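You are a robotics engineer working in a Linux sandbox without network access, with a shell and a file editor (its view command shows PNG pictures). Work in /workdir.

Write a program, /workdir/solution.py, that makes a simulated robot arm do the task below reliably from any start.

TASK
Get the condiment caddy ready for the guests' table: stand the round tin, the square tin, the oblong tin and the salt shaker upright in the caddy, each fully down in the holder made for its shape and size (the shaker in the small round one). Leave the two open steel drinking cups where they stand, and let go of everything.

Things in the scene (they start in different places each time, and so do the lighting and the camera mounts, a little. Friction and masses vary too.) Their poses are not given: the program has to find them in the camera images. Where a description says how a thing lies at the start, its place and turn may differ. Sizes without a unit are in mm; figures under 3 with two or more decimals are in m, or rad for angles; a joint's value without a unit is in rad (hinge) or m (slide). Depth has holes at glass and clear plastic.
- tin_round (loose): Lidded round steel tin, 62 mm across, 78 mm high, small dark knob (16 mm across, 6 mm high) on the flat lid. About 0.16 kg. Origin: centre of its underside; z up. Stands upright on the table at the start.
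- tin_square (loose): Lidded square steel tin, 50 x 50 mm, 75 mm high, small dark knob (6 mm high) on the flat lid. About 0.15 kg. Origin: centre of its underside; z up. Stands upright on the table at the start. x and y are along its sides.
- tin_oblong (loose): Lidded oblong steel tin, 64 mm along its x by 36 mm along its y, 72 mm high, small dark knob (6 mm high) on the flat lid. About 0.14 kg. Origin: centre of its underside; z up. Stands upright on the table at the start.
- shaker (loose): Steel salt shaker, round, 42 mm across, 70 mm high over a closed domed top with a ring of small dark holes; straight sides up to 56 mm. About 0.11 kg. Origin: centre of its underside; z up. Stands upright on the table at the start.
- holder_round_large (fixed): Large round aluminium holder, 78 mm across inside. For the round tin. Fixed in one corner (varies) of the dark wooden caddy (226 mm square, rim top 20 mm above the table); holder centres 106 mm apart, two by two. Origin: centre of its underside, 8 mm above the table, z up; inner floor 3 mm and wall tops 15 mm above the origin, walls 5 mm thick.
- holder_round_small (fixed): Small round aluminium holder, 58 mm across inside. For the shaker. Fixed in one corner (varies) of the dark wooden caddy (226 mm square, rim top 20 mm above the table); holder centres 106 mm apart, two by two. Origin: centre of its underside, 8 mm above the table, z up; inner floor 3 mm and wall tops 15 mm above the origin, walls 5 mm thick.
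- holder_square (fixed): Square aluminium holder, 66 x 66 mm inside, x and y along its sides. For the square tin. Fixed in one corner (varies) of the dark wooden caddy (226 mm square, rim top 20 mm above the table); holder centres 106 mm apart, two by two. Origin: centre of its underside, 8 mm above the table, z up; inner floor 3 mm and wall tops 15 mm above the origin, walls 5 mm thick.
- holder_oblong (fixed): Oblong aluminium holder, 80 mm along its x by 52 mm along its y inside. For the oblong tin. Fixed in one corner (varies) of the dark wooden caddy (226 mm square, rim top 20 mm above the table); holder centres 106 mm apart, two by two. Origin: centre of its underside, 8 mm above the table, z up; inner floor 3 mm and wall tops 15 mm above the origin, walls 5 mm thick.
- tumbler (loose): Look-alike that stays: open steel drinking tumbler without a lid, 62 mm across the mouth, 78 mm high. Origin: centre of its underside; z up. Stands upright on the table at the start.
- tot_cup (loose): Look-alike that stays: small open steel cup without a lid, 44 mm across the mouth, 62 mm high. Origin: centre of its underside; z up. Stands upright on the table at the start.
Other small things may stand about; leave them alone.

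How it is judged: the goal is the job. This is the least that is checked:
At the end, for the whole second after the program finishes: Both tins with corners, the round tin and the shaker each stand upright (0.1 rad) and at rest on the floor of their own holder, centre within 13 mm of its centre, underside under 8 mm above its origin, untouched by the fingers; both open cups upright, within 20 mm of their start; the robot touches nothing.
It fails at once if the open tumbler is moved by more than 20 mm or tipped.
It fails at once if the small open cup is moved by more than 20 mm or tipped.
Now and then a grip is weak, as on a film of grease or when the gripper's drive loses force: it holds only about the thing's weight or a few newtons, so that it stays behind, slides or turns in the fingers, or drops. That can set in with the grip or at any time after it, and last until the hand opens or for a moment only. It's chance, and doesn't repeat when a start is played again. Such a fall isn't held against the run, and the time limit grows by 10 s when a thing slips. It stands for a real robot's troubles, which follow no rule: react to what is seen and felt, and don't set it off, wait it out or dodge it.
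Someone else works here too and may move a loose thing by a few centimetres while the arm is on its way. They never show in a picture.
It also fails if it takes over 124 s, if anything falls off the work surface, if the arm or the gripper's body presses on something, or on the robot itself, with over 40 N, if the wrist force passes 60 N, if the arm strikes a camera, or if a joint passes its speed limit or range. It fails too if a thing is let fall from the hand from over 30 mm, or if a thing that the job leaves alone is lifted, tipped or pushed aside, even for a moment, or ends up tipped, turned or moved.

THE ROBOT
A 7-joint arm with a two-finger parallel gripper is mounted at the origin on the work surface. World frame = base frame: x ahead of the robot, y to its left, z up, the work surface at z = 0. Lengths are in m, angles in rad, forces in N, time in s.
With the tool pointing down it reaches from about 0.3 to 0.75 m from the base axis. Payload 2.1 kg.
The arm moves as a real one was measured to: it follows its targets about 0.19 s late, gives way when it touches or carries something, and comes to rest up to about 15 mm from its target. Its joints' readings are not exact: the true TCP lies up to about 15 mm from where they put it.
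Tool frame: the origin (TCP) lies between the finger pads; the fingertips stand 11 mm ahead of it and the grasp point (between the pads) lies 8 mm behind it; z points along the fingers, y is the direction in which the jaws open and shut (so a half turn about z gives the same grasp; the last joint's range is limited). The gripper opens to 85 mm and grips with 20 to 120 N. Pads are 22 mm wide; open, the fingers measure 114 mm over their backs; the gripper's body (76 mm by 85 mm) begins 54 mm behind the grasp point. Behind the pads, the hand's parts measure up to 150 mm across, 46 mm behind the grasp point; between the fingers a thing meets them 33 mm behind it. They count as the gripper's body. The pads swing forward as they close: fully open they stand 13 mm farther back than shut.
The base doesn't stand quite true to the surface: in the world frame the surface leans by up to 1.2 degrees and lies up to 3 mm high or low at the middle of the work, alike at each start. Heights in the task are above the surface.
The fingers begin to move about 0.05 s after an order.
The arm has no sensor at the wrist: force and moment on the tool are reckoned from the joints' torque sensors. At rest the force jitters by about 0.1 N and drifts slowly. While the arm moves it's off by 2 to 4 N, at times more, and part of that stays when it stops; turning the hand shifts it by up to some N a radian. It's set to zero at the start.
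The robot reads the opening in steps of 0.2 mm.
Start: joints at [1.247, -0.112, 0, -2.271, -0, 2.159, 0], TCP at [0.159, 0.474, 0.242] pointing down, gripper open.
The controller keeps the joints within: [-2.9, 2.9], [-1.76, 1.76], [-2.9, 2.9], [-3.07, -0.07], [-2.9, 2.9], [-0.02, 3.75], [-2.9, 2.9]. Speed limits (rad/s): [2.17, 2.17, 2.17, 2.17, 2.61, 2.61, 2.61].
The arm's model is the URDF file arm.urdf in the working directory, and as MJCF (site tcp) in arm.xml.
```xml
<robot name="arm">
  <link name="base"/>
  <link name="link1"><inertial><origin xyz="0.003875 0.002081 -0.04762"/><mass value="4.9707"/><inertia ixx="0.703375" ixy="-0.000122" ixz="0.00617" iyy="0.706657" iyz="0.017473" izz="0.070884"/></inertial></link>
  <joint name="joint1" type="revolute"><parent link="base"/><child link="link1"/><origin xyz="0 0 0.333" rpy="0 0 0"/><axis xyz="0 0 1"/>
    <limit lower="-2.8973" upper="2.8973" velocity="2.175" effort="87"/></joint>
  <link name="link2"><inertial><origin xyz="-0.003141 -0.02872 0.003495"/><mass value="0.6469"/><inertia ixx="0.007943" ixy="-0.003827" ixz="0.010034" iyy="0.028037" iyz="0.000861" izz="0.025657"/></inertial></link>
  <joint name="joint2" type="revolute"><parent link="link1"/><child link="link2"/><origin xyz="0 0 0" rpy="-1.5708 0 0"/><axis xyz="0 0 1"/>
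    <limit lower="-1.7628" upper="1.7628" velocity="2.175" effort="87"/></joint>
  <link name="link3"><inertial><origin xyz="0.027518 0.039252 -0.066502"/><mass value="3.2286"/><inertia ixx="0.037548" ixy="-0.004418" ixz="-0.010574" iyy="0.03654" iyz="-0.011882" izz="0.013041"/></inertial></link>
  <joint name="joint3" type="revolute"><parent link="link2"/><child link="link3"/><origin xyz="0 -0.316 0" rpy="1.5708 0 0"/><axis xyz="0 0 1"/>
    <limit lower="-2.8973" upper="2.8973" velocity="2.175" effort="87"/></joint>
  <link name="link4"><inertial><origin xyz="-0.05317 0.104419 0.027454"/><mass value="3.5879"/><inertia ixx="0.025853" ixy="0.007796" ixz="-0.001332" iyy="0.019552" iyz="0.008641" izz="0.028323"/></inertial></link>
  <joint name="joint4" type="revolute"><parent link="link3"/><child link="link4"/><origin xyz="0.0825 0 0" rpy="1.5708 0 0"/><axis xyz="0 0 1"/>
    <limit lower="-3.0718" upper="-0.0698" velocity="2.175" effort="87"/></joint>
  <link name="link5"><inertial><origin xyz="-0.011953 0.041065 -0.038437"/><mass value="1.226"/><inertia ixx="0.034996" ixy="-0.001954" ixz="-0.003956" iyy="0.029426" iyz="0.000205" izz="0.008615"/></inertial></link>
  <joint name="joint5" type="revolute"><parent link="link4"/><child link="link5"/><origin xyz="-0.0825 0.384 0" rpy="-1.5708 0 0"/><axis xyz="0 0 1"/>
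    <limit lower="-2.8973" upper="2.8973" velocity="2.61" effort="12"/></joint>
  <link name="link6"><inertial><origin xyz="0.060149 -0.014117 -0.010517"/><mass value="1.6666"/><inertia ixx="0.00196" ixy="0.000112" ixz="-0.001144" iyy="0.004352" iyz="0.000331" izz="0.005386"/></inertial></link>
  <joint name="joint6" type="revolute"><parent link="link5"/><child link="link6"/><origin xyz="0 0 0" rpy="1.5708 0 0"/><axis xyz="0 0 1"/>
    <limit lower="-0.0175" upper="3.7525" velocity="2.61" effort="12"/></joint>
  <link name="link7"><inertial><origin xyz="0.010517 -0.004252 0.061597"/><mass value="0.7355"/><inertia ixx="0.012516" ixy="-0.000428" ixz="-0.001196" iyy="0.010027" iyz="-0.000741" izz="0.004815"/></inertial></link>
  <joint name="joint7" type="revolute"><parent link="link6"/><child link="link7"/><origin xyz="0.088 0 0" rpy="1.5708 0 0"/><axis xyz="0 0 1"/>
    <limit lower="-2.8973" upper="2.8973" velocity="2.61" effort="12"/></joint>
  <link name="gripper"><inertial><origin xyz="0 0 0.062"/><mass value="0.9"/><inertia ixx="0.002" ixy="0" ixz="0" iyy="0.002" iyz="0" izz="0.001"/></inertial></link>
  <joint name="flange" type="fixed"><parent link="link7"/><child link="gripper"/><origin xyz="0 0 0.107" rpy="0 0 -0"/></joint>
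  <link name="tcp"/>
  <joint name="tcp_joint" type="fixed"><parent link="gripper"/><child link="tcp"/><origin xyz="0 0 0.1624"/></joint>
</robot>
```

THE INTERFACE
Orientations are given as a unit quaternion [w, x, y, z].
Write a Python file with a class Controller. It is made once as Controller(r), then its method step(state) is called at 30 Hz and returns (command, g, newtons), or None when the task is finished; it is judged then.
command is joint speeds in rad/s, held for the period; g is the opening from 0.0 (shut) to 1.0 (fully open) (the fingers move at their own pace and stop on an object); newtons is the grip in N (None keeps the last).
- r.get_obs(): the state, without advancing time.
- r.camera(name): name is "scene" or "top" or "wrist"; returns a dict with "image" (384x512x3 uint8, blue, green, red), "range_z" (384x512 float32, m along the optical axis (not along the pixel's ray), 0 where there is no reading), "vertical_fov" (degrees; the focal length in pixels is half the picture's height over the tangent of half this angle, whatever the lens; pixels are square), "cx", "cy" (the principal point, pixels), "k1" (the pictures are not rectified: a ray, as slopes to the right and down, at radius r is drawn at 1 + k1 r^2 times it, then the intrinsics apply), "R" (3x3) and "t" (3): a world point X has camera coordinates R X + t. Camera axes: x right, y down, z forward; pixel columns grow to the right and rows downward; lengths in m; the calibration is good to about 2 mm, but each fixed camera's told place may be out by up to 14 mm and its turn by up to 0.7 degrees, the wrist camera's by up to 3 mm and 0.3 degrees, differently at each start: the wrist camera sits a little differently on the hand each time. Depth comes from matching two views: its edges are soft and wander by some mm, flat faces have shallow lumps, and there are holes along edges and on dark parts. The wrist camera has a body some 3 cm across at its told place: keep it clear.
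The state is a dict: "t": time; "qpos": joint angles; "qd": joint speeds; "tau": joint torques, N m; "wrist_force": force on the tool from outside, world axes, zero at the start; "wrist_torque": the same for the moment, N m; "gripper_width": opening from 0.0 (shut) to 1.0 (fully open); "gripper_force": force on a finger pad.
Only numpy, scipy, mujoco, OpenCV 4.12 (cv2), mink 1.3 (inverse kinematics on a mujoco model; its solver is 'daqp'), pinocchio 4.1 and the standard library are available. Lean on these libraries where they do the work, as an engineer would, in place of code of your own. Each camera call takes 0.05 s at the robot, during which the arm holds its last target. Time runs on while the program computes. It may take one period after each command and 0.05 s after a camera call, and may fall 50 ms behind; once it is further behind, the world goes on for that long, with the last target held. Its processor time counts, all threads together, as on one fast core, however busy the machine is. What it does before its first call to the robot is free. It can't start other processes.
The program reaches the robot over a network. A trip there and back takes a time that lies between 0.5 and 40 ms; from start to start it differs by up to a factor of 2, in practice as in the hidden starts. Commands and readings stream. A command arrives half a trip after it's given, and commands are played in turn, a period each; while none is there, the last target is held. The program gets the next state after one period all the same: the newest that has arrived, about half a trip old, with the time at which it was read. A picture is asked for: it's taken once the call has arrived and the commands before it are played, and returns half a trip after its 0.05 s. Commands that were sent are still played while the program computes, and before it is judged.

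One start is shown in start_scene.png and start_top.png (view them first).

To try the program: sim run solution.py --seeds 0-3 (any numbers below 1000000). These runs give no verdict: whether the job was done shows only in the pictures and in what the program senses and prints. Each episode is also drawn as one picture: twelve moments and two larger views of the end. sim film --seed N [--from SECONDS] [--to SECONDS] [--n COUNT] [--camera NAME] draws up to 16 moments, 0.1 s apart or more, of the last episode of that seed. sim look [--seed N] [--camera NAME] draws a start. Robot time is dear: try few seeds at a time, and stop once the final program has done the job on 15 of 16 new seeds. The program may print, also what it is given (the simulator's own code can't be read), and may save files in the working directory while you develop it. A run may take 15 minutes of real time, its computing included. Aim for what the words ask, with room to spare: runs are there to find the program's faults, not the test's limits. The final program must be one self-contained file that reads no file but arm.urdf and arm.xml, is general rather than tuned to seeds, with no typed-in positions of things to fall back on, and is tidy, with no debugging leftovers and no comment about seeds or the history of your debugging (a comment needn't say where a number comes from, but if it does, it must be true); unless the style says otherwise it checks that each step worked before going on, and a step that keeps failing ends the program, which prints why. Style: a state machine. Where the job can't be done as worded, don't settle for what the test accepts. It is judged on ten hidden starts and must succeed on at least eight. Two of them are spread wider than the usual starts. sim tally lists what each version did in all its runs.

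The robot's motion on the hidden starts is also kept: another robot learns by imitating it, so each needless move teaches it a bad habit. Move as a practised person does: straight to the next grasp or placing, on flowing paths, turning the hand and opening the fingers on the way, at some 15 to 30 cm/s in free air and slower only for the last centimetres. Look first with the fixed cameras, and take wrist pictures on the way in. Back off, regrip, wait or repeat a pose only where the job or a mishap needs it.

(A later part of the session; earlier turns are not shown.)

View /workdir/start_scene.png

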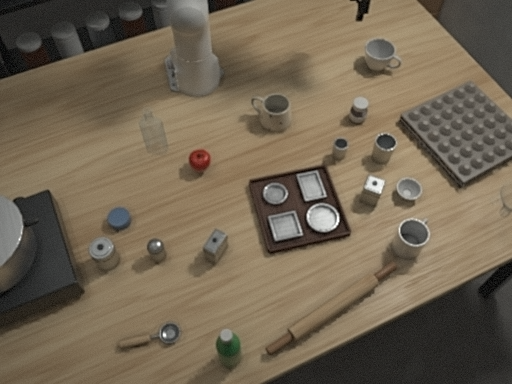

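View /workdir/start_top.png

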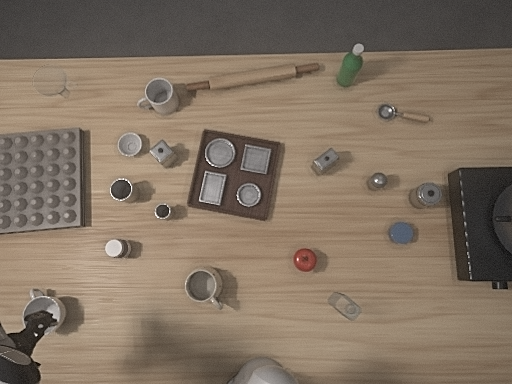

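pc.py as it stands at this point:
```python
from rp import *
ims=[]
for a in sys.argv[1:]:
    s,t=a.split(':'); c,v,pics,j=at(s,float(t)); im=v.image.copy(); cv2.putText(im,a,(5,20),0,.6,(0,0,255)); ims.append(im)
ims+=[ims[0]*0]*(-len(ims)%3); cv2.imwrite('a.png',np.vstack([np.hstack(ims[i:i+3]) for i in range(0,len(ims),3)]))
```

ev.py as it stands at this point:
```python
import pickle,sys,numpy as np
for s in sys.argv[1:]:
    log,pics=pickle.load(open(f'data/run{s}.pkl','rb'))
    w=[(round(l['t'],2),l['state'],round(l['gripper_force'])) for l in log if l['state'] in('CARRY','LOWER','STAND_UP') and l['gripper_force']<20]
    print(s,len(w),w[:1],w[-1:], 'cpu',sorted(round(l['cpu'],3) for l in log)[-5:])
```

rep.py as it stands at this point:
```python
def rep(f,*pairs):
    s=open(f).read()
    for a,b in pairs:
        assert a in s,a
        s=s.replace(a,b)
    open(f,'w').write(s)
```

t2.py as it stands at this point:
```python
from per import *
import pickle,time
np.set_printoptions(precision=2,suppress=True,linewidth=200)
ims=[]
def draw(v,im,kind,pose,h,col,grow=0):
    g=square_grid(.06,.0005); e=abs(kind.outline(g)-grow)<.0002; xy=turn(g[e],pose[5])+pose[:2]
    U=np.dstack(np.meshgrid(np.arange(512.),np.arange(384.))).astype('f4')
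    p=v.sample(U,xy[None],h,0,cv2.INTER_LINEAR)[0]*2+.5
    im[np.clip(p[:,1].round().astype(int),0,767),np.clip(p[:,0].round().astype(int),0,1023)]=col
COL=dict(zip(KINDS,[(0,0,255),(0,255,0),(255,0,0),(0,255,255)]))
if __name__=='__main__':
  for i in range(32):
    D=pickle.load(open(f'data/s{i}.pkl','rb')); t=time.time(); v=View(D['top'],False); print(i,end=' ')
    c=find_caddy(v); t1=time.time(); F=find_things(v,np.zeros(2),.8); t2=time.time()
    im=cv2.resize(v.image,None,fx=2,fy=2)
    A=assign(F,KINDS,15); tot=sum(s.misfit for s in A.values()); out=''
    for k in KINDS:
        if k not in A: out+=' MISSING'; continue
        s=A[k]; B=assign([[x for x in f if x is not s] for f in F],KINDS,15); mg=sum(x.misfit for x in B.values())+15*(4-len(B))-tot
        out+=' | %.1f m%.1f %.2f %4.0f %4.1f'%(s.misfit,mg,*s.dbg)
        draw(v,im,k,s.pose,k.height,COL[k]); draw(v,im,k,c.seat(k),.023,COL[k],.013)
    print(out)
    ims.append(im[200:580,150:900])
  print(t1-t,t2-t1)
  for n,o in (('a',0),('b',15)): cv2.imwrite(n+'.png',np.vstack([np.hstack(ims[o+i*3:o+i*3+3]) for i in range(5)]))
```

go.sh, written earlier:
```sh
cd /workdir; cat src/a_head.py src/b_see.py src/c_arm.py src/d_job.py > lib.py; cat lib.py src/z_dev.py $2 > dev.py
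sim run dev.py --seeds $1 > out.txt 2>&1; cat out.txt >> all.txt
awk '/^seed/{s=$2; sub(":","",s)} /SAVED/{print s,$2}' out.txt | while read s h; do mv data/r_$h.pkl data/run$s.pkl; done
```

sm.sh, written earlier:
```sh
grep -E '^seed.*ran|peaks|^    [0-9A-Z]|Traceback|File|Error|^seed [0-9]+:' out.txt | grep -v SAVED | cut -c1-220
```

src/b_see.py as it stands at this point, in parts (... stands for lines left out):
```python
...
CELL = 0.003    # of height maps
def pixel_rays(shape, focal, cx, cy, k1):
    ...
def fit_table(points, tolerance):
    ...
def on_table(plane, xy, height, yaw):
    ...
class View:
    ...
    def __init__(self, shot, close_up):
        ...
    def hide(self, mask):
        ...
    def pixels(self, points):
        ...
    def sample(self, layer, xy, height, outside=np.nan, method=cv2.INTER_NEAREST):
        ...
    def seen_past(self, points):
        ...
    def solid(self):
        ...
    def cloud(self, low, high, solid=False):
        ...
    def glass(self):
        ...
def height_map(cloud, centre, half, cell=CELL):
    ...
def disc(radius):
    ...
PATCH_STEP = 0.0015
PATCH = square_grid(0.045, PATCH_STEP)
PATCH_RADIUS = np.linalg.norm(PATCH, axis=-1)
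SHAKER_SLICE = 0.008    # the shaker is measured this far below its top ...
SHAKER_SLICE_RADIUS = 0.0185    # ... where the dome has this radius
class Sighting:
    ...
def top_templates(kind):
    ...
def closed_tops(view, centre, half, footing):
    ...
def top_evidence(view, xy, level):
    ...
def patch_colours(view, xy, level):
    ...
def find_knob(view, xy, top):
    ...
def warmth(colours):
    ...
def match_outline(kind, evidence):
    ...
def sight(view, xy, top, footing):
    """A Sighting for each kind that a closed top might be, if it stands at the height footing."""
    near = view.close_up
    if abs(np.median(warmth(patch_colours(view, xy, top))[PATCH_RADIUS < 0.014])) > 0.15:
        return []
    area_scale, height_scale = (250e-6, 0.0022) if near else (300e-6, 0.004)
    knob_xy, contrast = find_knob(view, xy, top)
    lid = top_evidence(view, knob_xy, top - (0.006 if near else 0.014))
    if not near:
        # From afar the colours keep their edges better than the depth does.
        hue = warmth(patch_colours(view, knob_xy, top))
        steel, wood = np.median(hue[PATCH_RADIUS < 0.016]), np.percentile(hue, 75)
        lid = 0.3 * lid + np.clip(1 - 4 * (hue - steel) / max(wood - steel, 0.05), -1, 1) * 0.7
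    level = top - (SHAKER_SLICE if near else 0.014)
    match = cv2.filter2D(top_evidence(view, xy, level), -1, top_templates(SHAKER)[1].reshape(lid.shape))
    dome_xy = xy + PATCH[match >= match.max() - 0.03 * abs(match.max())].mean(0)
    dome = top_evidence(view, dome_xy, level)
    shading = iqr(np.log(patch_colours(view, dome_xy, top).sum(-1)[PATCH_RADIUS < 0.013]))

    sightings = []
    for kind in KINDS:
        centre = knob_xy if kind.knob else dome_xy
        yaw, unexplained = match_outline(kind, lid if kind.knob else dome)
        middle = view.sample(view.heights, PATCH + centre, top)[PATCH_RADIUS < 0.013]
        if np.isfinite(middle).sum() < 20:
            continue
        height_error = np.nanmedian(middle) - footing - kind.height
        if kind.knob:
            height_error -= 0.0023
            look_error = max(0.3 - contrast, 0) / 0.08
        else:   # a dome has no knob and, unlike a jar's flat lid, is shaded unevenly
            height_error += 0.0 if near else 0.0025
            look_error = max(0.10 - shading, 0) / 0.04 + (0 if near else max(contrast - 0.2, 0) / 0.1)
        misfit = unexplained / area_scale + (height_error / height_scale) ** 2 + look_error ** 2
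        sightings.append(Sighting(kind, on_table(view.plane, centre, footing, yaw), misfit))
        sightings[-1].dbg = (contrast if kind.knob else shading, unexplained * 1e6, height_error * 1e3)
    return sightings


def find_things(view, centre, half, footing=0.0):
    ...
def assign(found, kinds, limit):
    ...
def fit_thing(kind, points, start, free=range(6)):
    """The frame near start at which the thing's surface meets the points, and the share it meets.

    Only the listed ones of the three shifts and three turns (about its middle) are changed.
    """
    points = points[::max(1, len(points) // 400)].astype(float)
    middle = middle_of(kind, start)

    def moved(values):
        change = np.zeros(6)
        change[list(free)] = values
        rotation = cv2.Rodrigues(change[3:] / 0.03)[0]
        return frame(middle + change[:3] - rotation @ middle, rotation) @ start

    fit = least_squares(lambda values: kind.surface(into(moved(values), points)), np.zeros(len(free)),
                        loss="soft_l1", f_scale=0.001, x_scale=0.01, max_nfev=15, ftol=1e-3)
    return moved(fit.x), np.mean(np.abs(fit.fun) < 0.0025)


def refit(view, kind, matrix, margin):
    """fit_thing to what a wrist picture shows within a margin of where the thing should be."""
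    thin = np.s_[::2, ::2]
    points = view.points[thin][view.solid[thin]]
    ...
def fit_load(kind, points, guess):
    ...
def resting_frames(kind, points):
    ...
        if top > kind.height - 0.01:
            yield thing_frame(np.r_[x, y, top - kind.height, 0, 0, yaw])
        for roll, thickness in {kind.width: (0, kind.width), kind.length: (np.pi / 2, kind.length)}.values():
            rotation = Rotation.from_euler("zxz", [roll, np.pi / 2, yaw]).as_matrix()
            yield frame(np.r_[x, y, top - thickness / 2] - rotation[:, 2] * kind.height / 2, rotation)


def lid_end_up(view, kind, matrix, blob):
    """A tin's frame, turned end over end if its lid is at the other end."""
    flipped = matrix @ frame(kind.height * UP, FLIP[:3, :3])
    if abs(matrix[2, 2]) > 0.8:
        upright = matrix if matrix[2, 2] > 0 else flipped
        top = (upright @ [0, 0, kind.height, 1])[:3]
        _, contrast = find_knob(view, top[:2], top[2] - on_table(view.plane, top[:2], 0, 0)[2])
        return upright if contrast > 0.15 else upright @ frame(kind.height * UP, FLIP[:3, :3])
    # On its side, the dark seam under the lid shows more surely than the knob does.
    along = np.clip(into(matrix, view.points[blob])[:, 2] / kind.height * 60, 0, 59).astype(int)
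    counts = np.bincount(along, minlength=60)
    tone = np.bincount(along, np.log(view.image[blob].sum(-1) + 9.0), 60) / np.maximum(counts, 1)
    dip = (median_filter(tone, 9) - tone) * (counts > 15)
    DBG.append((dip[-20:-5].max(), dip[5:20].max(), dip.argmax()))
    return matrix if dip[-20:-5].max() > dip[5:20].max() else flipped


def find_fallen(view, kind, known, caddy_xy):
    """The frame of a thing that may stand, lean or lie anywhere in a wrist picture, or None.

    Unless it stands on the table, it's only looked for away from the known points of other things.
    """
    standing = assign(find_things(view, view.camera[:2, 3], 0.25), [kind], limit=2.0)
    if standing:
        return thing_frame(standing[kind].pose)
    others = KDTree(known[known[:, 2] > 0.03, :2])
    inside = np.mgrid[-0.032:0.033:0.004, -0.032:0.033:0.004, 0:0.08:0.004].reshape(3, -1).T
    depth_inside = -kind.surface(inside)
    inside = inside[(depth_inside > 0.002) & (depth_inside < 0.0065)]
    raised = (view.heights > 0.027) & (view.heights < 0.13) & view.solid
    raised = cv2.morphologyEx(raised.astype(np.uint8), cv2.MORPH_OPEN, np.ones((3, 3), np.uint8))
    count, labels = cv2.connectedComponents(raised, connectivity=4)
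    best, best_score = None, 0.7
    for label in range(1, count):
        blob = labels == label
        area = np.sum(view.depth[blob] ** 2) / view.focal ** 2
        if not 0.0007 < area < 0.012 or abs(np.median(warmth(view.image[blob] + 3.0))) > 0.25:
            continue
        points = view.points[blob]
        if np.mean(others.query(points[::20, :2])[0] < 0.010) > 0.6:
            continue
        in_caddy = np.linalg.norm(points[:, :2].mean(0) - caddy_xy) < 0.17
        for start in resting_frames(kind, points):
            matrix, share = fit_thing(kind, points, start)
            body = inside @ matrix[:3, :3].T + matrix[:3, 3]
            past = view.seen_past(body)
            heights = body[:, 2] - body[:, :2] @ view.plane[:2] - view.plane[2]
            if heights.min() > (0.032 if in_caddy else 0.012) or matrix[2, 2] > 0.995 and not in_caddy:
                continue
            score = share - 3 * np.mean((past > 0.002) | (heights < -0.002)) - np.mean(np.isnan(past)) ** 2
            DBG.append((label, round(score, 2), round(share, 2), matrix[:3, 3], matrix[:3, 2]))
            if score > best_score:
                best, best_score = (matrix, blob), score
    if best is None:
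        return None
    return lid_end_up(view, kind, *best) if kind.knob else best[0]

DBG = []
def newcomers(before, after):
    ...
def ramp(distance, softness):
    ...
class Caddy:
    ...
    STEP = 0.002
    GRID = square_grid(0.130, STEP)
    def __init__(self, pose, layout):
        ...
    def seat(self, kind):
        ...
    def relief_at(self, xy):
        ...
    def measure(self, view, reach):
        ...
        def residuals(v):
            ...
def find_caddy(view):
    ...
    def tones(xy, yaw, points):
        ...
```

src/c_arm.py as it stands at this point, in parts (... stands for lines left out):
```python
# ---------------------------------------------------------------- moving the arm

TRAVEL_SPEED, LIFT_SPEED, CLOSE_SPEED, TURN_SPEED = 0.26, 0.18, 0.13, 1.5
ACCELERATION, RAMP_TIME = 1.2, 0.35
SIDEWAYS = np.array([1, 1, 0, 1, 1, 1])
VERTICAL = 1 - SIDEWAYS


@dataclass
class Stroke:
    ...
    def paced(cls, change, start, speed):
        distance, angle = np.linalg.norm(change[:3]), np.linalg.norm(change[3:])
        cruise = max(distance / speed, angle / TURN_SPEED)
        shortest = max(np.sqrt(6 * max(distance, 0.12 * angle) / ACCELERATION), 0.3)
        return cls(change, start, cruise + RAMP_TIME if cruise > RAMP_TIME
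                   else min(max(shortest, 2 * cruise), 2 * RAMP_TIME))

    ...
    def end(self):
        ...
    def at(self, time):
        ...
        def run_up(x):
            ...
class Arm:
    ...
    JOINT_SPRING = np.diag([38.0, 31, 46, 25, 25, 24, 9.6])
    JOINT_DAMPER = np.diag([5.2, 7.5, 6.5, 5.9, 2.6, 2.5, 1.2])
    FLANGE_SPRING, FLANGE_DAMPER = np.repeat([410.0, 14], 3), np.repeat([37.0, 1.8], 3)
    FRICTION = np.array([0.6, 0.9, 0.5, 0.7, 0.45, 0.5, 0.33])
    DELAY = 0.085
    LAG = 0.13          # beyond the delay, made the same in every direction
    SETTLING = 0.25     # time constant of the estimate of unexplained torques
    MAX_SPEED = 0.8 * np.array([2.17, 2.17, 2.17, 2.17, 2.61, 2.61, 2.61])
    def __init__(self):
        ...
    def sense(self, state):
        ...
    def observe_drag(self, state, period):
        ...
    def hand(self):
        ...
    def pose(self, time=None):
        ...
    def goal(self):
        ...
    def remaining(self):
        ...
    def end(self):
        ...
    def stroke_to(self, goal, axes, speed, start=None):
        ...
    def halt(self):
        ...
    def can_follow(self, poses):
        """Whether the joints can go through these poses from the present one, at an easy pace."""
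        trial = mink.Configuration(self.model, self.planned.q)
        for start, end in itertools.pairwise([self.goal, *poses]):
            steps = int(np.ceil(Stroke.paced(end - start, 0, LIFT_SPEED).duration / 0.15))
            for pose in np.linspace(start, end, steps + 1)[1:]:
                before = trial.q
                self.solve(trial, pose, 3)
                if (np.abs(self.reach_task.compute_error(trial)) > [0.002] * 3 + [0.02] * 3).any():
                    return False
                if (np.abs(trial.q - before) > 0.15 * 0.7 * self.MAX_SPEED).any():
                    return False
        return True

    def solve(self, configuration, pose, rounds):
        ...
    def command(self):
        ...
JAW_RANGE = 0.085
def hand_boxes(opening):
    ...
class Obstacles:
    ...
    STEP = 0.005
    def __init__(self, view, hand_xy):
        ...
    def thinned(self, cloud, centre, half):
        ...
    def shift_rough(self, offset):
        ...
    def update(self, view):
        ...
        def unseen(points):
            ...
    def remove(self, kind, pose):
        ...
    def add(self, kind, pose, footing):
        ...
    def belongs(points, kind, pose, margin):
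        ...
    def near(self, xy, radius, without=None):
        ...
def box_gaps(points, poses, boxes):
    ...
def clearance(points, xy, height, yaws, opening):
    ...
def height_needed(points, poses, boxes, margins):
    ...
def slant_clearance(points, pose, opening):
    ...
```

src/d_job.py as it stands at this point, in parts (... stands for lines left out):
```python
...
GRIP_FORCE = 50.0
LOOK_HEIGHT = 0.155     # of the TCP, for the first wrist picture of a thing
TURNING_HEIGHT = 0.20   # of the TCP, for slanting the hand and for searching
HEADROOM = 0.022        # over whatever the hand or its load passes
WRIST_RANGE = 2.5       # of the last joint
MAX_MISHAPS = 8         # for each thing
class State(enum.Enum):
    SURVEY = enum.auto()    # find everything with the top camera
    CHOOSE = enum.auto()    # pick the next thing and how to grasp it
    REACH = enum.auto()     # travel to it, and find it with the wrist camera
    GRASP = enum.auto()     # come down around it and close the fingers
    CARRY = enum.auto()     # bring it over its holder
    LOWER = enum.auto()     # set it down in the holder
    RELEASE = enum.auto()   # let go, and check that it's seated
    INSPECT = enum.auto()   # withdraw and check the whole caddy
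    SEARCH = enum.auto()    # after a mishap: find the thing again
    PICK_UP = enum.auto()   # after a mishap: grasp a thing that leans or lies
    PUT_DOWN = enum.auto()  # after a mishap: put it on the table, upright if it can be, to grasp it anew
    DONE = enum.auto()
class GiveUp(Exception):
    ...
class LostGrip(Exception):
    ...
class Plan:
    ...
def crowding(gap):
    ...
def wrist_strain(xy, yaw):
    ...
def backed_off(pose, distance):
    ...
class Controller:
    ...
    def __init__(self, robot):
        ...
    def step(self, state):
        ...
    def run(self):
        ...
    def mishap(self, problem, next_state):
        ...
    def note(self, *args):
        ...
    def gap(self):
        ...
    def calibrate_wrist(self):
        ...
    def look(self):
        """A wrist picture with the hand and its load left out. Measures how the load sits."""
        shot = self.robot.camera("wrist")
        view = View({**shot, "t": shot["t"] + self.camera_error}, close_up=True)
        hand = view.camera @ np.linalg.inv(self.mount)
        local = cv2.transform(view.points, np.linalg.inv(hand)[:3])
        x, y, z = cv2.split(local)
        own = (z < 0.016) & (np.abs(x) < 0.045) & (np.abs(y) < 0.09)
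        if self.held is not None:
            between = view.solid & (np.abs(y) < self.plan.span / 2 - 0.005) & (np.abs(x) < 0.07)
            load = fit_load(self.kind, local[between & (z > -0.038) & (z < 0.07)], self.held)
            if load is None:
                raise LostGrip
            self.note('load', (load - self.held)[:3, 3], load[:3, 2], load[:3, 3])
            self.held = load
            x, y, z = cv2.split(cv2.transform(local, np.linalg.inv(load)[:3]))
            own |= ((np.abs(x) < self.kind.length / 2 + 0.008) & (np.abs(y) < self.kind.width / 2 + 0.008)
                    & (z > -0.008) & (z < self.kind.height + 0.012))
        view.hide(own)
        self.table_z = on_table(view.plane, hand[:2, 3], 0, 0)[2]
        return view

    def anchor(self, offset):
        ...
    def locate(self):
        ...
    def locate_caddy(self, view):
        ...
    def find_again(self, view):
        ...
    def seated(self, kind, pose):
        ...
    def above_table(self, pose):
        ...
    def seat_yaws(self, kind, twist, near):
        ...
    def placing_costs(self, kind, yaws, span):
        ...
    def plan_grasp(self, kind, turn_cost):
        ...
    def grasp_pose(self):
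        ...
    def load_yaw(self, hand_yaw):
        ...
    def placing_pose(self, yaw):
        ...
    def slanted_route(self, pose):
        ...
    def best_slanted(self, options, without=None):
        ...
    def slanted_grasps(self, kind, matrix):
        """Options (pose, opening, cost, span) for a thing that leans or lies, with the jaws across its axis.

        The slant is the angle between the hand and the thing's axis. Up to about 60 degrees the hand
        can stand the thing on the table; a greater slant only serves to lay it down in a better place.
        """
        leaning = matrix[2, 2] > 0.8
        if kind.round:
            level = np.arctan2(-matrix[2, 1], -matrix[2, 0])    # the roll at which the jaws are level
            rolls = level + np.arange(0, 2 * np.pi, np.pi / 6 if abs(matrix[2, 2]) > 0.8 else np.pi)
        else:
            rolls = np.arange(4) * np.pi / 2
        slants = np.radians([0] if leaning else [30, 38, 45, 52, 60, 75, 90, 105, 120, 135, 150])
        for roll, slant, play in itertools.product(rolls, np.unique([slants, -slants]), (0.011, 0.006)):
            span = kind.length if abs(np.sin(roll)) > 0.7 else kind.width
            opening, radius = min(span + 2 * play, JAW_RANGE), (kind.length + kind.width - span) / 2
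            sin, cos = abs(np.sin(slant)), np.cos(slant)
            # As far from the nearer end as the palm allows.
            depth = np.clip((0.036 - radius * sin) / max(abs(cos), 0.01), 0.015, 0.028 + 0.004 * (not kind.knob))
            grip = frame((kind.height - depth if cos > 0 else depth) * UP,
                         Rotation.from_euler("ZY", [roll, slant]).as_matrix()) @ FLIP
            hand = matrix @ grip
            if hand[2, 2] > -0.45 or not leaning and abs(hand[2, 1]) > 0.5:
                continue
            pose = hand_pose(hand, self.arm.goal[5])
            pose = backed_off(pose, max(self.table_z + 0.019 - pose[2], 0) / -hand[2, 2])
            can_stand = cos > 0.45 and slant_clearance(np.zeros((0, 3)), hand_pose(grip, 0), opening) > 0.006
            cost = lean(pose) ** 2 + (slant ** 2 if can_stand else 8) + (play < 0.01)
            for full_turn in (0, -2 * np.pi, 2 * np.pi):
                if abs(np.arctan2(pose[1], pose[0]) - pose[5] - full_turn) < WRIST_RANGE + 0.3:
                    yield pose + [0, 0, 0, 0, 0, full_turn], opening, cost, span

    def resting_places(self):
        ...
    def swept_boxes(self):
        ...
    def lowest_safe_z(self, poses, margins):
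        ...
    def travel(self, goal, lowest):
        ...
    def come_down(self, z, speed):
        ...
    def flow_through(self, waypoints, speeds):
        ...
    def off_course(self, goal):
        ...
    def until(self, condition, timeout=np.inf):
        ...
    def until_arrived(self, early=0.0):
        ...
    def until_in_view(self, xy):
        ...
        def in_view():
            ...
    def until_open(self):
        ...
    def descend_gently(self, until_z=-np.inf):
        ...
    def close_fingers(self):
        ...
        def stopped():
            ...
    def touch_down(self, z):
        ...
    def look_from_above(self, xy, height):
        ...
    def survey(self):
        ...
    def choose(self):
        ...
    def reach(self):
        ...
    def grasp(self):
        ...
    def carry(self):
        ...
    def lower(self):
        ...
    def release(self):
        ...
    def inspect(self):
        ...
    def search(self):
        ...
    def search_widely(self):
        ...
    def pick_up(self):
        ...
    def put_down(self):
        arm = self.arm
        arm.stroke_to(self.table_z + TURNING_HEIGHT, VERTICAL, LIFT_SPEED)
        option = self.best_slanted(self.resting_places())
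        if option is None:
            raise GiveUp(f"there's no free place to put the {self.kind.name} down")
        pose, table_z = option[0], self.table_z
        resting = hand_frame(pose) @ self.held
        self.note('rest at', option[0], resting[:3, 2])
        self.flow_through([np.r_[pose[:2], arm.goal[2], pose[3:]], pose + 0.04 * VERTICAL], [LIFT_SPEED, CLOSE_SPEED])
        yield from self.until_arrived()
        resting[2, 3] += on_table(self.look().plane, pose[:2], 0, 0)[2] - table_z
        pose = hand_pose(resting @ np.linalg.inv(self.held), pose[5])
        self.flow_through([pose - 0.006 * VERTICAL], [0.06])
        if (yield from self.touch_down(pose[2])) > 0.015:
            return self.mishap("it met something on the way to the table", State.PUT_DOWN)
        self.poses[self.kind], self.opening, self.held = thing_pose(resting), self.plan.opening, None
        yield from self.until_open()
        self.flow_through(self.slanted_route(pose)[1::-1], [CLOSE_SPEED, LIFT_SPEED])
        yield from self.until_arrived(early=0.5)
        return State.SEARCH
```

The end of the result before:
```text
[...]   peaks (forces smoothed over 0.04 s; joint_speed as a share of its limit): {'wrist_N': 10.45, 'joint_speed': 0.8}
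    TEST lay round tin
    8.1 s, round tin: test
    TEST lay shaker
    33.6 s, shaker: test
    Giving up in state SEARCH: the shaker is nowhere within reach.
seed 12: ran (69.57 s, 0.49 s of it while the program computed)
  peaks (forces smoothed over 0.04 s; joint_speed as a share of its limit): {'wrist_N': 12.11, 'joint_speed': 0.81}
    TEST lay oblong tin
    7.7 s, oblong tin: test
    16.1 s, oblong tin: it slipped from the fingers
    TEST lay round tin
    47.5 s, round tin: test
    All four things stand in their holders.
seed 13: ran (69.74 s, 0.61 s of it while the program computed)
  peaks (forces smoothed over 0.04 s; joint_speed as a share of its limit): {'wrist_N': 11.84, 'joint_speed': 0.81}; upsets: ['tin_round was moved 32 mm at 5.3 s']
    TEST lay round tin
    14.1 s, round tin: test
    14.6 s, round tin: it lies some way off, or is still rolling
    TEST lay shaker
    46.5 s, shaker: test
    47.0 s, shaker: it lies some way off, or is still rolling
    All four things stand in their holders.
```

```bash
cd /workdir; grep -E '^seed.*ran|TEST|found|slanted|refit|rest at|shut|down|load|slipped' out.txt | awk '/^seed/{p=0;print} /TEST/{p=17} p>0{print;p--}' | cut -c1-200; sim film --seed 11 --from 30 --to 52 --n 16 --camera scene
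```

View /workdir/pics/part_11_0.png

```text
seed 10: ran (61.98 s, 0.51 s of it while the program computed)
    TEST lay round tin
      23.34 found [ 0.2998 -0.3988  0.0307  1.5282 -0.2597 -1.4276] [-0.1675 -0.9857  0.0207]
      23.34 slanted options 22 [8.0, 8.1, 8.1, 8.3, 8.7, 9.0, 9.1, 9.1]
      23.34 slanted grasp [ 0.2914 -0.4481  0.0318 -0.0204  0.0035  1.4025] 0.08399999999999999
      25.42 refit 0.9975308641975309 [-0.001   0.0021 -0.0009] [ 0.0038 -0.0007 -0.0039]
      27.02 shut 0.06020766978922717 55.85191190242767 [-0.0002  0.002   0.0006  0.0021  0.0003  0.0069]
      28.15 slanted options 50 [21.0, 21.1, 21.1, 21.1, 21.1, 21.3, 21.3, 21.3]
      28.15 rest at [ 0.2029 -0.4492  0.0315  0.0005 -0.002   0.2678] [-0.9644 -0.2646  0.    ]
      30.72 load [ 0.0006  0.     -0.0036] [-0.9982  0.      0.0592] [ 0.0487  0.     -0.0028]
      32.02 down [0.0007 0.0005 0.0066] 0.0006389325202722819 3.595712206779557
      34.15 found [ 0.2467 -0.4414  0.0306  0.384  -1.5091 -1.0811] [-0.969  -0.2466  0.0136]
      34.15 slanted options 40 [1.2, 1.2, 1.3, 1.4, 2.2, 2.2, 2.3, 2.4]
      34.15 slanted grasp [ 0.1904 -0.4557  0.0314  0.1903 -0.7479  0.2492] 0.08399999999999999
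      36.54 refit 0.9935064935064936 [-0.0028  0.0098 -0.0038] [-0.0024  0.01    0.0034]
      38.14 shut 0.06044754098360656 54.8148375749588 [0.0008 0.0009 0.0003 0.0065 0.0001 0.0015]
      39.27 slanted options 167 [0.5, 0.5, 0.6, 0.6, 0.6, 0.6, 0.6, 0.6]
      39.27 rest at [ 0.1479 -0.3658  0.0551  0.      0.7839  0.    ] [-0. -0.  1.]
    TEST lay oblong tin
      60.51 found [ 0.5545  0.2633  0.0225 -1.0267  1.1688  2.2689] [0.7512 0.6599 0.0151]
      60.51 slanted options 18 [5.2, 5.7, 5.7, 6.0, 6.0, 6.1, 6.6, 6.7]
seed 11: ran (51.8 s, 0.67 s of it while the program computed)
    TEST lay round tin
      8.56 found [ 0.6035  0.1455  0.0369  1.4997 -0.4741 -0.0664] [-0.3014 -0.9535 -0.002 ]
      8.56 slanted options 32 [1.3, 1.4, 1.9, 2.3, 2.4, 2.8, 2.8, 2.9]
      8.56 slanted grasp [ 0.5857  0.089   0.0368  0.6343 -0.2005  1.2646] 0.08399999999999999
      10.96 refit 0.993103448275862 [-0.0082  0.001  -0.0026] [ 0.0027 -0.0008 -0.0009]
      12.56 shut 0.06020766978922717 54.966816902160645 [-0.0013  0.0005  0.0005  0.0005  0.0048  0.0012]
      13.69 slanted options 144 [1.2, 1.2, 1.5, 1.6, 1.7, 1.8, 1.9, 2.0]
      13.69 rest at [ 0.4177  0.0895  0.0629  0.7868  0.4543 -1.0472] [ 0. -0.  1.]
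      16.96 load [0.0032 0.     0.0009] [-0.7826  0.     -0.6225] [0.0495 0.     0.0377]
      18.29 down [-0.001   0.0013  0.0087] 0.0026736011321154274 3.4825864647315243
      20.86 found [ 0.4238  0.0905  0.0033 -0.003  -0.0207  0.    ] [-0.0207  0.003   0.9998]
      22.62 shut 0.060687412177985955 55.57710528373718 [-0.0002 -0.001  -0.0002 -0.0023  0.0048  0.0029]
      24.18 load [-0.0002  0.     -0.0026] [-0.0105  0.     -0.9999] [-0.0009  0.      0.0472]
      24.75 load [-0.0006  0.      0.    ] [-0.0013  0.     -1.    ] [-0.0014  0.      0.0472]
      25.65 down [ 0.002  -0.0011  0.0064] 0.0024455198428713146 5.02086128363475
      29.27 shut 0.040778103044496486 50.88963776361197 [-0.0004  0.0005 -0.0016  0.0038  0.0051  0.0012]
    TEST lay shaker
      34.11 found [ 0.4892 -0.2855  0.0201  1.3418  0.7619 -2.375 ] [ 0.4936 -0.8693  0.0278]
      34.11 slanted options 26 [2.8, 3.2, 3.8, 4.2, 5.6, 5.7, 6.6, 6.7]
      34.11 slanted grasp [ 0.5079 -0.3185  0.0212  0.4312  0.2448 -1.0544] 0.064
      36.30 refit 0.9934782608695653 [-0.0028  0.0003 -0.0027] [-0.0056 -0.0032 -0.0029]
      37.87 shut 0.040538231850117096 50.41912078857422 [-0.0004 -0.0001  0.0013  0.0011  0.0033 -0.0013]
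      39.07 slanted options 89 [2.6, 2.6, 2.6, 2.7, 2.7, 2.7, 2.9, 2.9]
      39.07 rest at [ 0.2009 -0.424   0.0362  0.5223 -0.9046  0.5236] [0. 0. 1.]
      42.77 load [-0.0136  0.      0.0069] [ 0.8536  0.     -0.521 ] [-0.0457  0.      0.0271]
      43.81 down [0.0002 0.001  0.0005] -0.005502647836789366 -1.2230967007839866
seed 12: ran (69.57 s, 0.49 s of it while the program computed)
    TEST lay oblong tin
      8.23 found [ 0.4617  0.2724  0.0301  1.0755 -1.1719  2.3319] [-0.7366 -0.676  -0.0198]
      8.23 slanted options 10 [8.6, 9.6, 10.0, 10.2, 10.9, 11.2, 11.8, 12.8]
      8.23 slanted grasp [ 0.4292  0.2427  0.0312 -0.0003 -0.0272  0.7424] 0.085
      10.30 refit 1.0 [-0.0042  0.0034 -0.0004] [ 0.0623 -0.0623  0.0066]
      11.87 shut 0.06332599531615925 55.8516392391175 [-0.0023 -0.0008  0.0009 -0.0005  0.0024  0.0029]
      13.07 slanted options 50 [20.9, 21.0, 21.0, 21.1, 21.1, 21.1, 21.1, 21.2]
      13.07 rest at [ 0.2615  0.3545  0.032  -0.0017  0.0012  0.9352] [-0.5936 -0.8047  0.    ]
    16.1 s, oblong tin: it slipped from the fingers
      17.23 found [ 0.281   0.3854  0.0312  1.5418 -0.3719  2.9253] [-0.2345 -0.972  -0.0153]
      17.23 slanted options 28 [6.5, 7.0, 7.1, 7.4, 7.9, 8.0, 8.7, 9.6]
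      17.23 slanted grasp [ 0.2703  0.3414  0.0326  0.5195 -0.1444 -1.8022] 0.085
      20.90 refit 0.9977011494252873 [-0.0078  0.0027 -0.0008] [ 0.0199 -0.0047  0.0073]
      22.50 shut 0.06260638173302108 57.3581725358963 [-0.0007 -0.0006  0.0008 -0.002   0.0016  0.0007]
      23.70 slanted options 111 [1.1, 1.3, 1.3, 1.4, 1.5, 1.5, 1.6, 1.6]
      23.70 rest at [0.1051 0.3826 0.0577 0.5248 0.9089 2.618 ] [-0.  0.  1.]
      28.71 load [-0.005  0.     0.002] [ 0.8669  0.     -0.4985] [-0.0433  0.      0.0274]
    TEST lay round tin
      48.04 found [ 0.5288 -0.228   0.0078 -0.0163 -0.0044  0.    ] [-0.0044  0.0163  0.9999]
      49.93 shut 0.060687412177985955 55.920878648757935 [ 0.0005  0.0006 -0.0004  0.0051  0.0038  0.0016]
      50.93 load [ 0.0031  0.     -0.0018] [-0.0167  0.     -0.9999] [0.0035 0.     0.0478]
      51.50 load [0.0003 0.     0.    ] [-0.0234  0.     -0.9997] [0.0038 0.     0.0478]
      52.37 down [ 0.001  -0.0017  0.0046] 0.0006153866454604306 0.8079474155649305
      56.06 shut 0.04917359484777518 54.77228343486786 [-0.0002  0.0004 -0.0011  0.0061  0.0035  0.0021]
      57.86 load [ 0.0035  0.     -0.0008] [-0.0203  0.     -0.9998] [0.004  0.     0.0451]
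      58.62 load [-0.0004  0.     -0.0002] [-0.0101  0.     -0.9999] [0.0037 0.     0.0449]
      59.46 down [0.0028 0.0003 0.0059] 0.0019303692211669748 9.162808374074455
      62.99 shut 0.040538231850117096 50.99240579002071 [-0.0001 -0.0001 -0.0013 -0.0023  0.0041  0.0012]
      64.56 load [-0.0045  0.      0.0003] [ 0.0893  0.     -0.996 ] [-0.0042  0.      0.037 ]
      65.36 load [0.0051 0.     0.0001] [-0.0233  0.     -0.9997] [0.0008 0.     0.0371]
      66.29 down [-0.0018 -0.0013  0.0024] -0.0016076897259040893 -0.732159120010009
seed 13: ran (69.74 s, 0.61 s of it while the program computed)
    TEST lay round tin
      15.34 found [ 0.5095 -0.2446  0.0374 -1.3472  0.827  -0.7898] [ 0.5231  0.8522 -0.01  ]
      15.34 slanted options 26 [4.6, 4.9, 5.6, 5.9, 5.9, 6.9, 8.4, 8.5]
      15.34 slanted grasp [ 0.5405 -0.1942  0.0368 -0.5738  0.3522  1.0202] 0.08399999999999999
      17.55 refit 0.9975186104218362 [0.0042 0.0037 0.0009] [-0.0023  0.0014  0.0085]
      19.15 shut 0.05996779859484778 54.865708351135254 [-0.0004 -0.0004  0.0009  0.001   0.0032 -0.0011]
      20.25 slanted options 112 [1.5, 1.6, 1.6, 1.7, 1.7, 1.8, 1.8, 1.8]
      20.25 rest at [ 0.4247 -0.0314  0.0658  0.9068 -0.      1.5708] [0. 0. 1.]
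      23.12 load [0.0002 0.     0.0007] [ 0.7826  0.     -0.6225] [-0.0454  0.      0.0375]
      24.40 down [0.0011 0.0006 0.0064] 0.000387369376159484 7.1568885530170405
      27.00 found [ 0.4338 -0.0323  0.0073 -0.0107 -0.011   0.    ] [-0.011   0.0107  0.9999]
      28.77 shut 0.060687412177985955 55.90240180492401 [-0.0003 -0.0005  0.0004 -0.0001  0.0033  0.0015]
      30.18 load [ 0.0051  0.     -0.0019] [-0.0047  0.     -1.    ] [0.0056 0.     0.0485]
      30.94 load [ 0.0007  0.     -0.    ] [-0.0181  0.     -0.9998] [0.0063 0.     0.0485]
      31.85 down [ 0.0014 -0.0007  0.006 ] 0.0019629981696091536 2.2145543729220596
      35.12 shut 0.03526106557377049 50.330625772476196 [-0.0004  0.0004 -0.0004 -0.0003  0.0031  0.0014]
      36.33 load [ 0.0041  0.     -0.0016] [ 0.0042  0.     -1.    ] [0.0038 0.     0.042 ]
    TEST lay shaker
      47.75 found [ 0.5569  0.2913  0.0304  1.5461  0.2721 -2.3783] [ 0.1733 -0.9849  0.0009]
      47.75 slanted options 36 [2.9, 3.2, 3.3, 3.3, 3.9, 4.2, 4.3, 4.3]
      47.75 slanted grasp [ 0.5635  0.2539  0.0304  0.5148  0.0906 -1.3966] 0.064
      49.88 refit 1.0 [-0.0044 -0.0003 -0.0026] [0.0049 0.001  0.0118]
      51.49 shut 0.04029836065573771 50.90579816733225 [-0.0019 -0.0002  0.0005 -0.0024  0.0039  0.0009]
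      52.69 slanted options 95 [2.3, 2.6, 2.7, 2.7, 2.7, 2.7, 2.8, 2.9]
      52.69 rest at [ 0.4395  0.2135  0.0456 -0.      1.0489  3.1416] [-0.  0.  1.]
      57.67 load [-0.0077  0.      0.0029] [ 0.8628  0.     -0.5056] [-0.0403  0.      0.0222]
      58.88 down [-0.0006  0.      0.0016] -0.004376456901275624 3.533838391944556
      61.71 found [ 0.4474  0.206   0.0089 -0.0103 -0.0255  0.    ] [-0.0255  0.0103  0.9996]
      63.98 shut 0.040538231850117096 51.18982115993276 [-0.0005 -0.0014 -0.0007 -0.0042  0.0039  0.0012]
      64.98 load [ 0.0036  0.     -0.0002] [-0.0272  0.     -0.9996] [0.0045 0.     0.0371]
      65.56 load [0.0002 0.     0.    ] [-0.0272  0.     -0.9996] [0.0047 0.     0.0371]
      66.46 down [-0.0003  0.0006  0.0018] -0.0021930448625062035 1.4314493560796615
picture: /workdir/pics/part_1_11.png
```

```text
The path /workdir/pics/part_11_0.png does not exist. Please provide a valid path.
```

View /workdir/pics/part_1_11.png

```bash
cd /workdir; python pc.py 11:42.77 11:46.5 11:48 10:60.5 12:64.56 13:57.67; python ev.py 10 11 12 13
```

View /workdir/a.png

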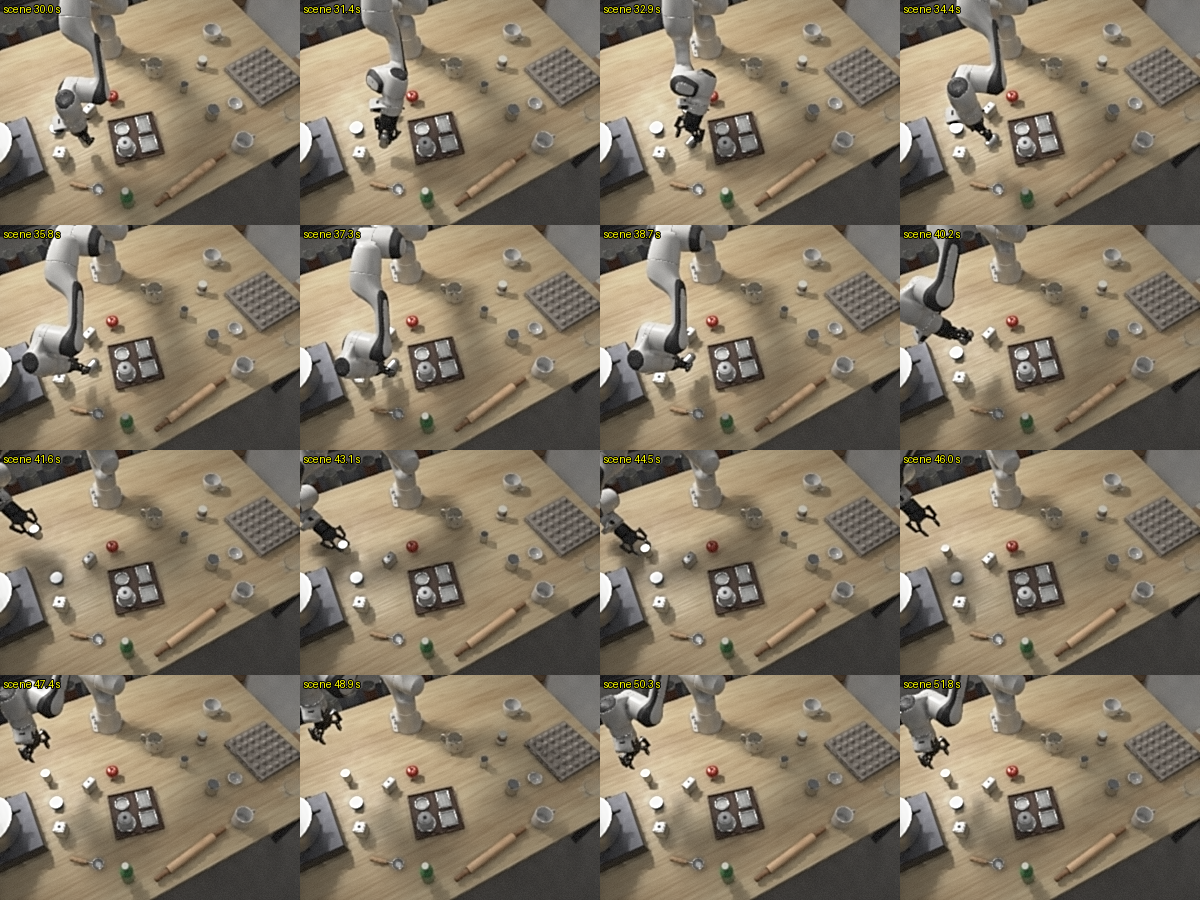

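```text
10 104 [(21.18, 'CARRY', 0)] [(59.98, 'CARRY', 0)] cpu [0.122, 0.137, 0.14, 0.217, 0.404]
11 104 [(6.33, 'CARRY', 0)] [(33.61, 'CARRY', 0)] cpu [0.163, 0.168, 0.19, 0.249, 0.296]
12 154 [(5.97, 'CARRY', 0)] [(47.51, 'CARRY', 0)] cpu [0.074, 0.12, 0.156, 0.348, 0.38]
13 166 [(12.38, 'CARRY', 0)] [(66.42, 'LOWER', 14)] cpu [0.173, 0.182, 0.243, 0.265, 0.411]
```

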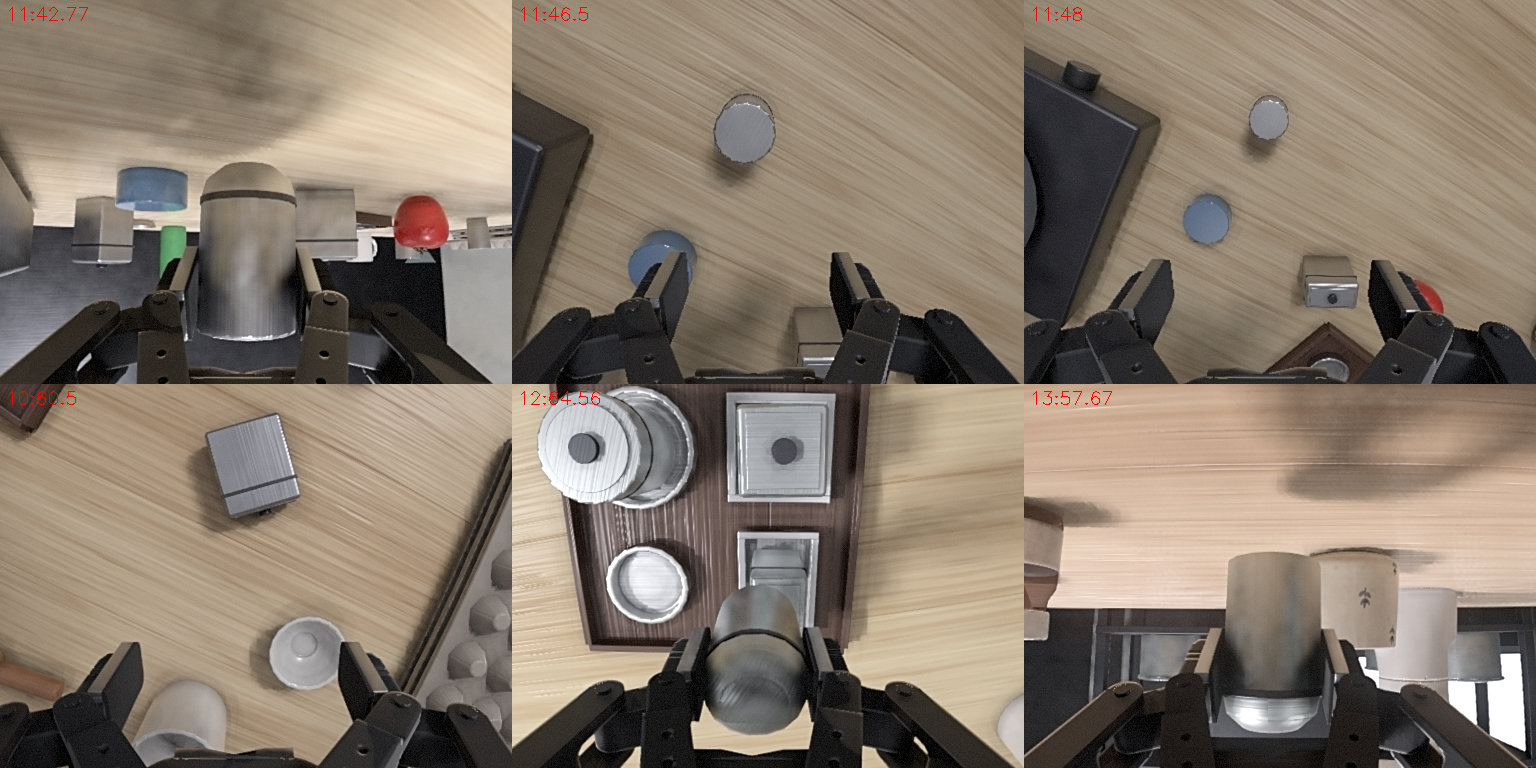

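```bash
cd /workdir; python - <<'E'
from rep import rep
s=open('src/b_see.py').read()
a=s.index('def lid_end_up'); b=s.index('    along = np.clip')
s=s[:a]+'''def top_end_up(view, kind, matrix, blob):
    """The frame of a thing on its side, turned end over end if the dark seam under its top says so."""
'''+s[b:]
open('src/b_see.py','w').write(s)
rep('src/b_see.py',("else flipped\n","else matrix @ frame(kind.height * UP, FLIP[:3, :3])\n"),
("return lid_end_up(view, kind, *best) if kind.knob else best[0]","return top_end_up(view, kind, *best) if best[0][2, 2] < 0.8 else best[0]"),
("max(0.10 - shading, 0) / 0.04","max(0.2 - shading, 0) / 0.07"),
('''    fit = least_squares(lambda values: kind.surface(into(moved(values), points)), np.zeros(len(free)),
                        loss="soft_l1", f_scale=0.001, x_scale=0.01, max_nfev=15, ftol=1e-3)
    return moved(fit.x), np.mean(np.abs(fit.fun) < 0.0025)
''','''    def distances(values):
        return kind.surface(into(moved(values), points))

    options = dict(f_scale=0.001, x_scale=0.01, max_nfev=15, ftol=1e-3)
    fit = least_squares(distances, np.zeros(len(free)), loss="soft_l1", **options)
    if np.mean(np.abs(fit.fun) > 0.004) > 0.02:     # strays pull on the first fit, but hardly on this one
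        fit = least_squares(distances, fit.x, loss="cauchy", **options)
    return moved(fit.x), np.mean(np.abs(fit.fun) < 0.0025)
'''))
rep('src/c_arm.py',("TRAVEL_SPEED, LIFT_SPEED, CLOSE_SPEED, TURN_SPEED = 0.26, 0.18, 0.13, 1.5\n","TRAVEL_SPEED, LIFT_SPEED, CLOSE_SPEED = 0.26, 0.18, 0.13\nTURN_RADIUS = 0.17      # a turn is paced like a path this far from its axis\n"),
("cruise = max(distance / speed, angle / TURN_SPEED)","cruise = max(distance, angle * TURN_RADIUS) / speed"),
("0.15 * 0.7 * self.MAX_SPEED","0.15 * 0.85 * self.MAX_SPEED"))
rep('src/d_job.py',("[30, 38, 45, 52, 60, 75, 90, 105, 120, 135, 150]","[30, 38, 45, 52, 60, 75, 90, 105, 120]"),
("np.pi / 6 if abs(matrix[2, 2]) > 0.8 else np.pi","np.pi / 6 if leaning else np.pi"),
("between = view.solid & (np.abs(y)","between = view.solid & (view.heights > 0.027) & (np.abs(y)"),
("pose - 0.006 * VERTICAL], [0.06]","pose - 0.008 * VERTICAL], [0.06]"))
E
cat > src/y_drop.py <<'E'

_Dev = Controller
class Controller(_Dev):
    rng = None; t_open = -1
    def step(s, st):
        o = super().step(st)
        if o is None: return o
        if s.rng is None:
            s.rng = np.random.default_rng(int(abs(s.pics[0][3]['t'][0]) * 1e9)); s.todo = {KINDS[i]: s.rng.choice([s.rng.uniform(.02, .12), s.rng.uniform(.05, .3)]) for i in s.rng.permutation(4)[:2]}
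        if s.state.name in ('CARRY', 'LOWER') and s.kind in s.todo and s.arm.hand()[2, 3] > .075 and np.linalg.norm(s.arm.hand()[:2, 3] - s.caddy.seat(s.kind)[:2]) < s.todo[s.kind]:
            print('TEST drop', s.kind.name, round(st['t'], 2), round(s.todo.pop(s.kind), 3)); s.t_open = st['t'] + .2
        if st['t'] < s.t_open: o = (o[0], (s.plan.span + .003) / JAW_RANGE, o[2])
        return o
E
cat src/a_head.py src/b_see.py > per.py; python t2.py | cut -d'|' -f5 | awk '{print $2}' | tr '\n' ' '; bash go.sh 14-19 src/y_drop.py; bash sm.sh
```

```text
m12.6 m5.3 m7.5 m10.1 m14.0 m1.4 m12.0 m6.5 m6.7 m9.1 m8.9 m8.7 m11.0 m11.1 m11.4 m14.3 m10.0 m11.2 m11.3 m7.1 m9.7 m11.0 m1.9 m7.4 m10.1 m3.3 m6.6 m0.5 m11.1 m10.1 m11.6 m7.2 0.04207444190979004 seed 14: ran (39.91 s, 0.72 s of it while the program computed)
  peaks (forces smoothed over 0.04 s; joint_speed as a share of its limit): {'wrist_N': 10.89, 'joint_speed': 0.75}
    TEST drop round tin 5.91 0.024
    6.3 s, round tin: it slipped from the fingers
    7.2 s, round tin: it lies some way off, or is still rolling
    TEST drop oblong tin 37.21 0.08
    37.6 s, oblong tin: it slipped from the fingers
    Giving up in state PICK_UP: the hand can't get at the oblong tin as it lies.
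seed 15: ran (50.42 s, 1.02 s of it while the program computed)
  peaks (forces smoothed over 0.04 s; joint_speed as a share of its limit): {'wrist_N': 13.26, 'joint_speed': 0.82}
    TEST drop round tin 11.47 0.136
    11.8 s, round tin: it has swung round in the fingers
    12.1 s, round tin: it slipped from the fingers
    TEST drop shaker 42.61 0.07
    43.0 s, shaker: it slipped from the fingers
    43.5 s, shaker: it lies some way off, or is still rolling
    44.5 s, shaker: it lies some way off, or is still rolling
    46.8 s, shaker: it lies some way off, or is still rolling
    Giving up in state PICK_UP: the hand can't get at the shaker as it lies.
seed 16: ran (63.28 s, 0.5 s of it while the program computed)
  peaks (forces smoothed over 0.04 s; joint_speed as a share of its limit): {'wrist_N': 11.99, 'joint_speed': 0.81}; upsets: ['tin_round was moved 20 mm at 1.0 s']
    TEST drop round tin 4.68 0.12
    5.0 s, round tin: it slipped from the fingers
    TEST drop square tin 14.06 0.078
    14.4 s, square tin: it slipped from the fingers
    All four things stand in their holders.
seed 17: ran (15.52 s, 0.24 s of it while the program computed)
  peaks (forces smoothed over 0.04 s; joint_speed as a share of its limit): {'wrist_N': 9.81, 'joint_speed': 0.29}
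    TEST drop round tin 11.26 0.071
    11.6 s, round tin: it slipped from the fingers
    12.3 s, round tin: it lies some way off, or is still rolling
    13.2 s, round tin: it lies some way off, or is still rolling
    Giving up in state PICK_UP: the hand can't get at the round tin as it lies.
seed 18: ran (41.55 s, 0.51 s of it while the program computed)
  peaks (forces smoothed over 0.04 s; joint_speed as a share of its limit): {'wrist_N': 10.76, 'joint_speed': 0.68}; upsets: ['tin_round was moved 35 mm at 1.7 s']
    TEST drop round tin 5.12 0.287
    5.5 s, round tin: it slipped from the fingers
    17.3 s, square tin: it isn't in line with the holder
    TEST drop oblong tin 23.44 0.072
    23.8 s, oblong tin: it slipped from the fingers
    All four things stand in their holders.
seed 19: ran (51.08 s, 1.07 s of it while the program computed)
  peaks (forces smoothed over 0.04 s; joint_speed as a share of its limit): {'wrist_N': 14.01, 'joint_speed': 0.79}
    TEST drop round tin 13.02 0.134
    13.3 s, round tin: it has swung round in the fingers
    13.5 s, round tin: it slipped from the fingers
    TEST drop oblong tin 44.08 0.119
    44.3 s, oblong tin: it slipped from the fingers
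    Giving up in state SEARCH: the oblong tin is nowhere within reach.
```

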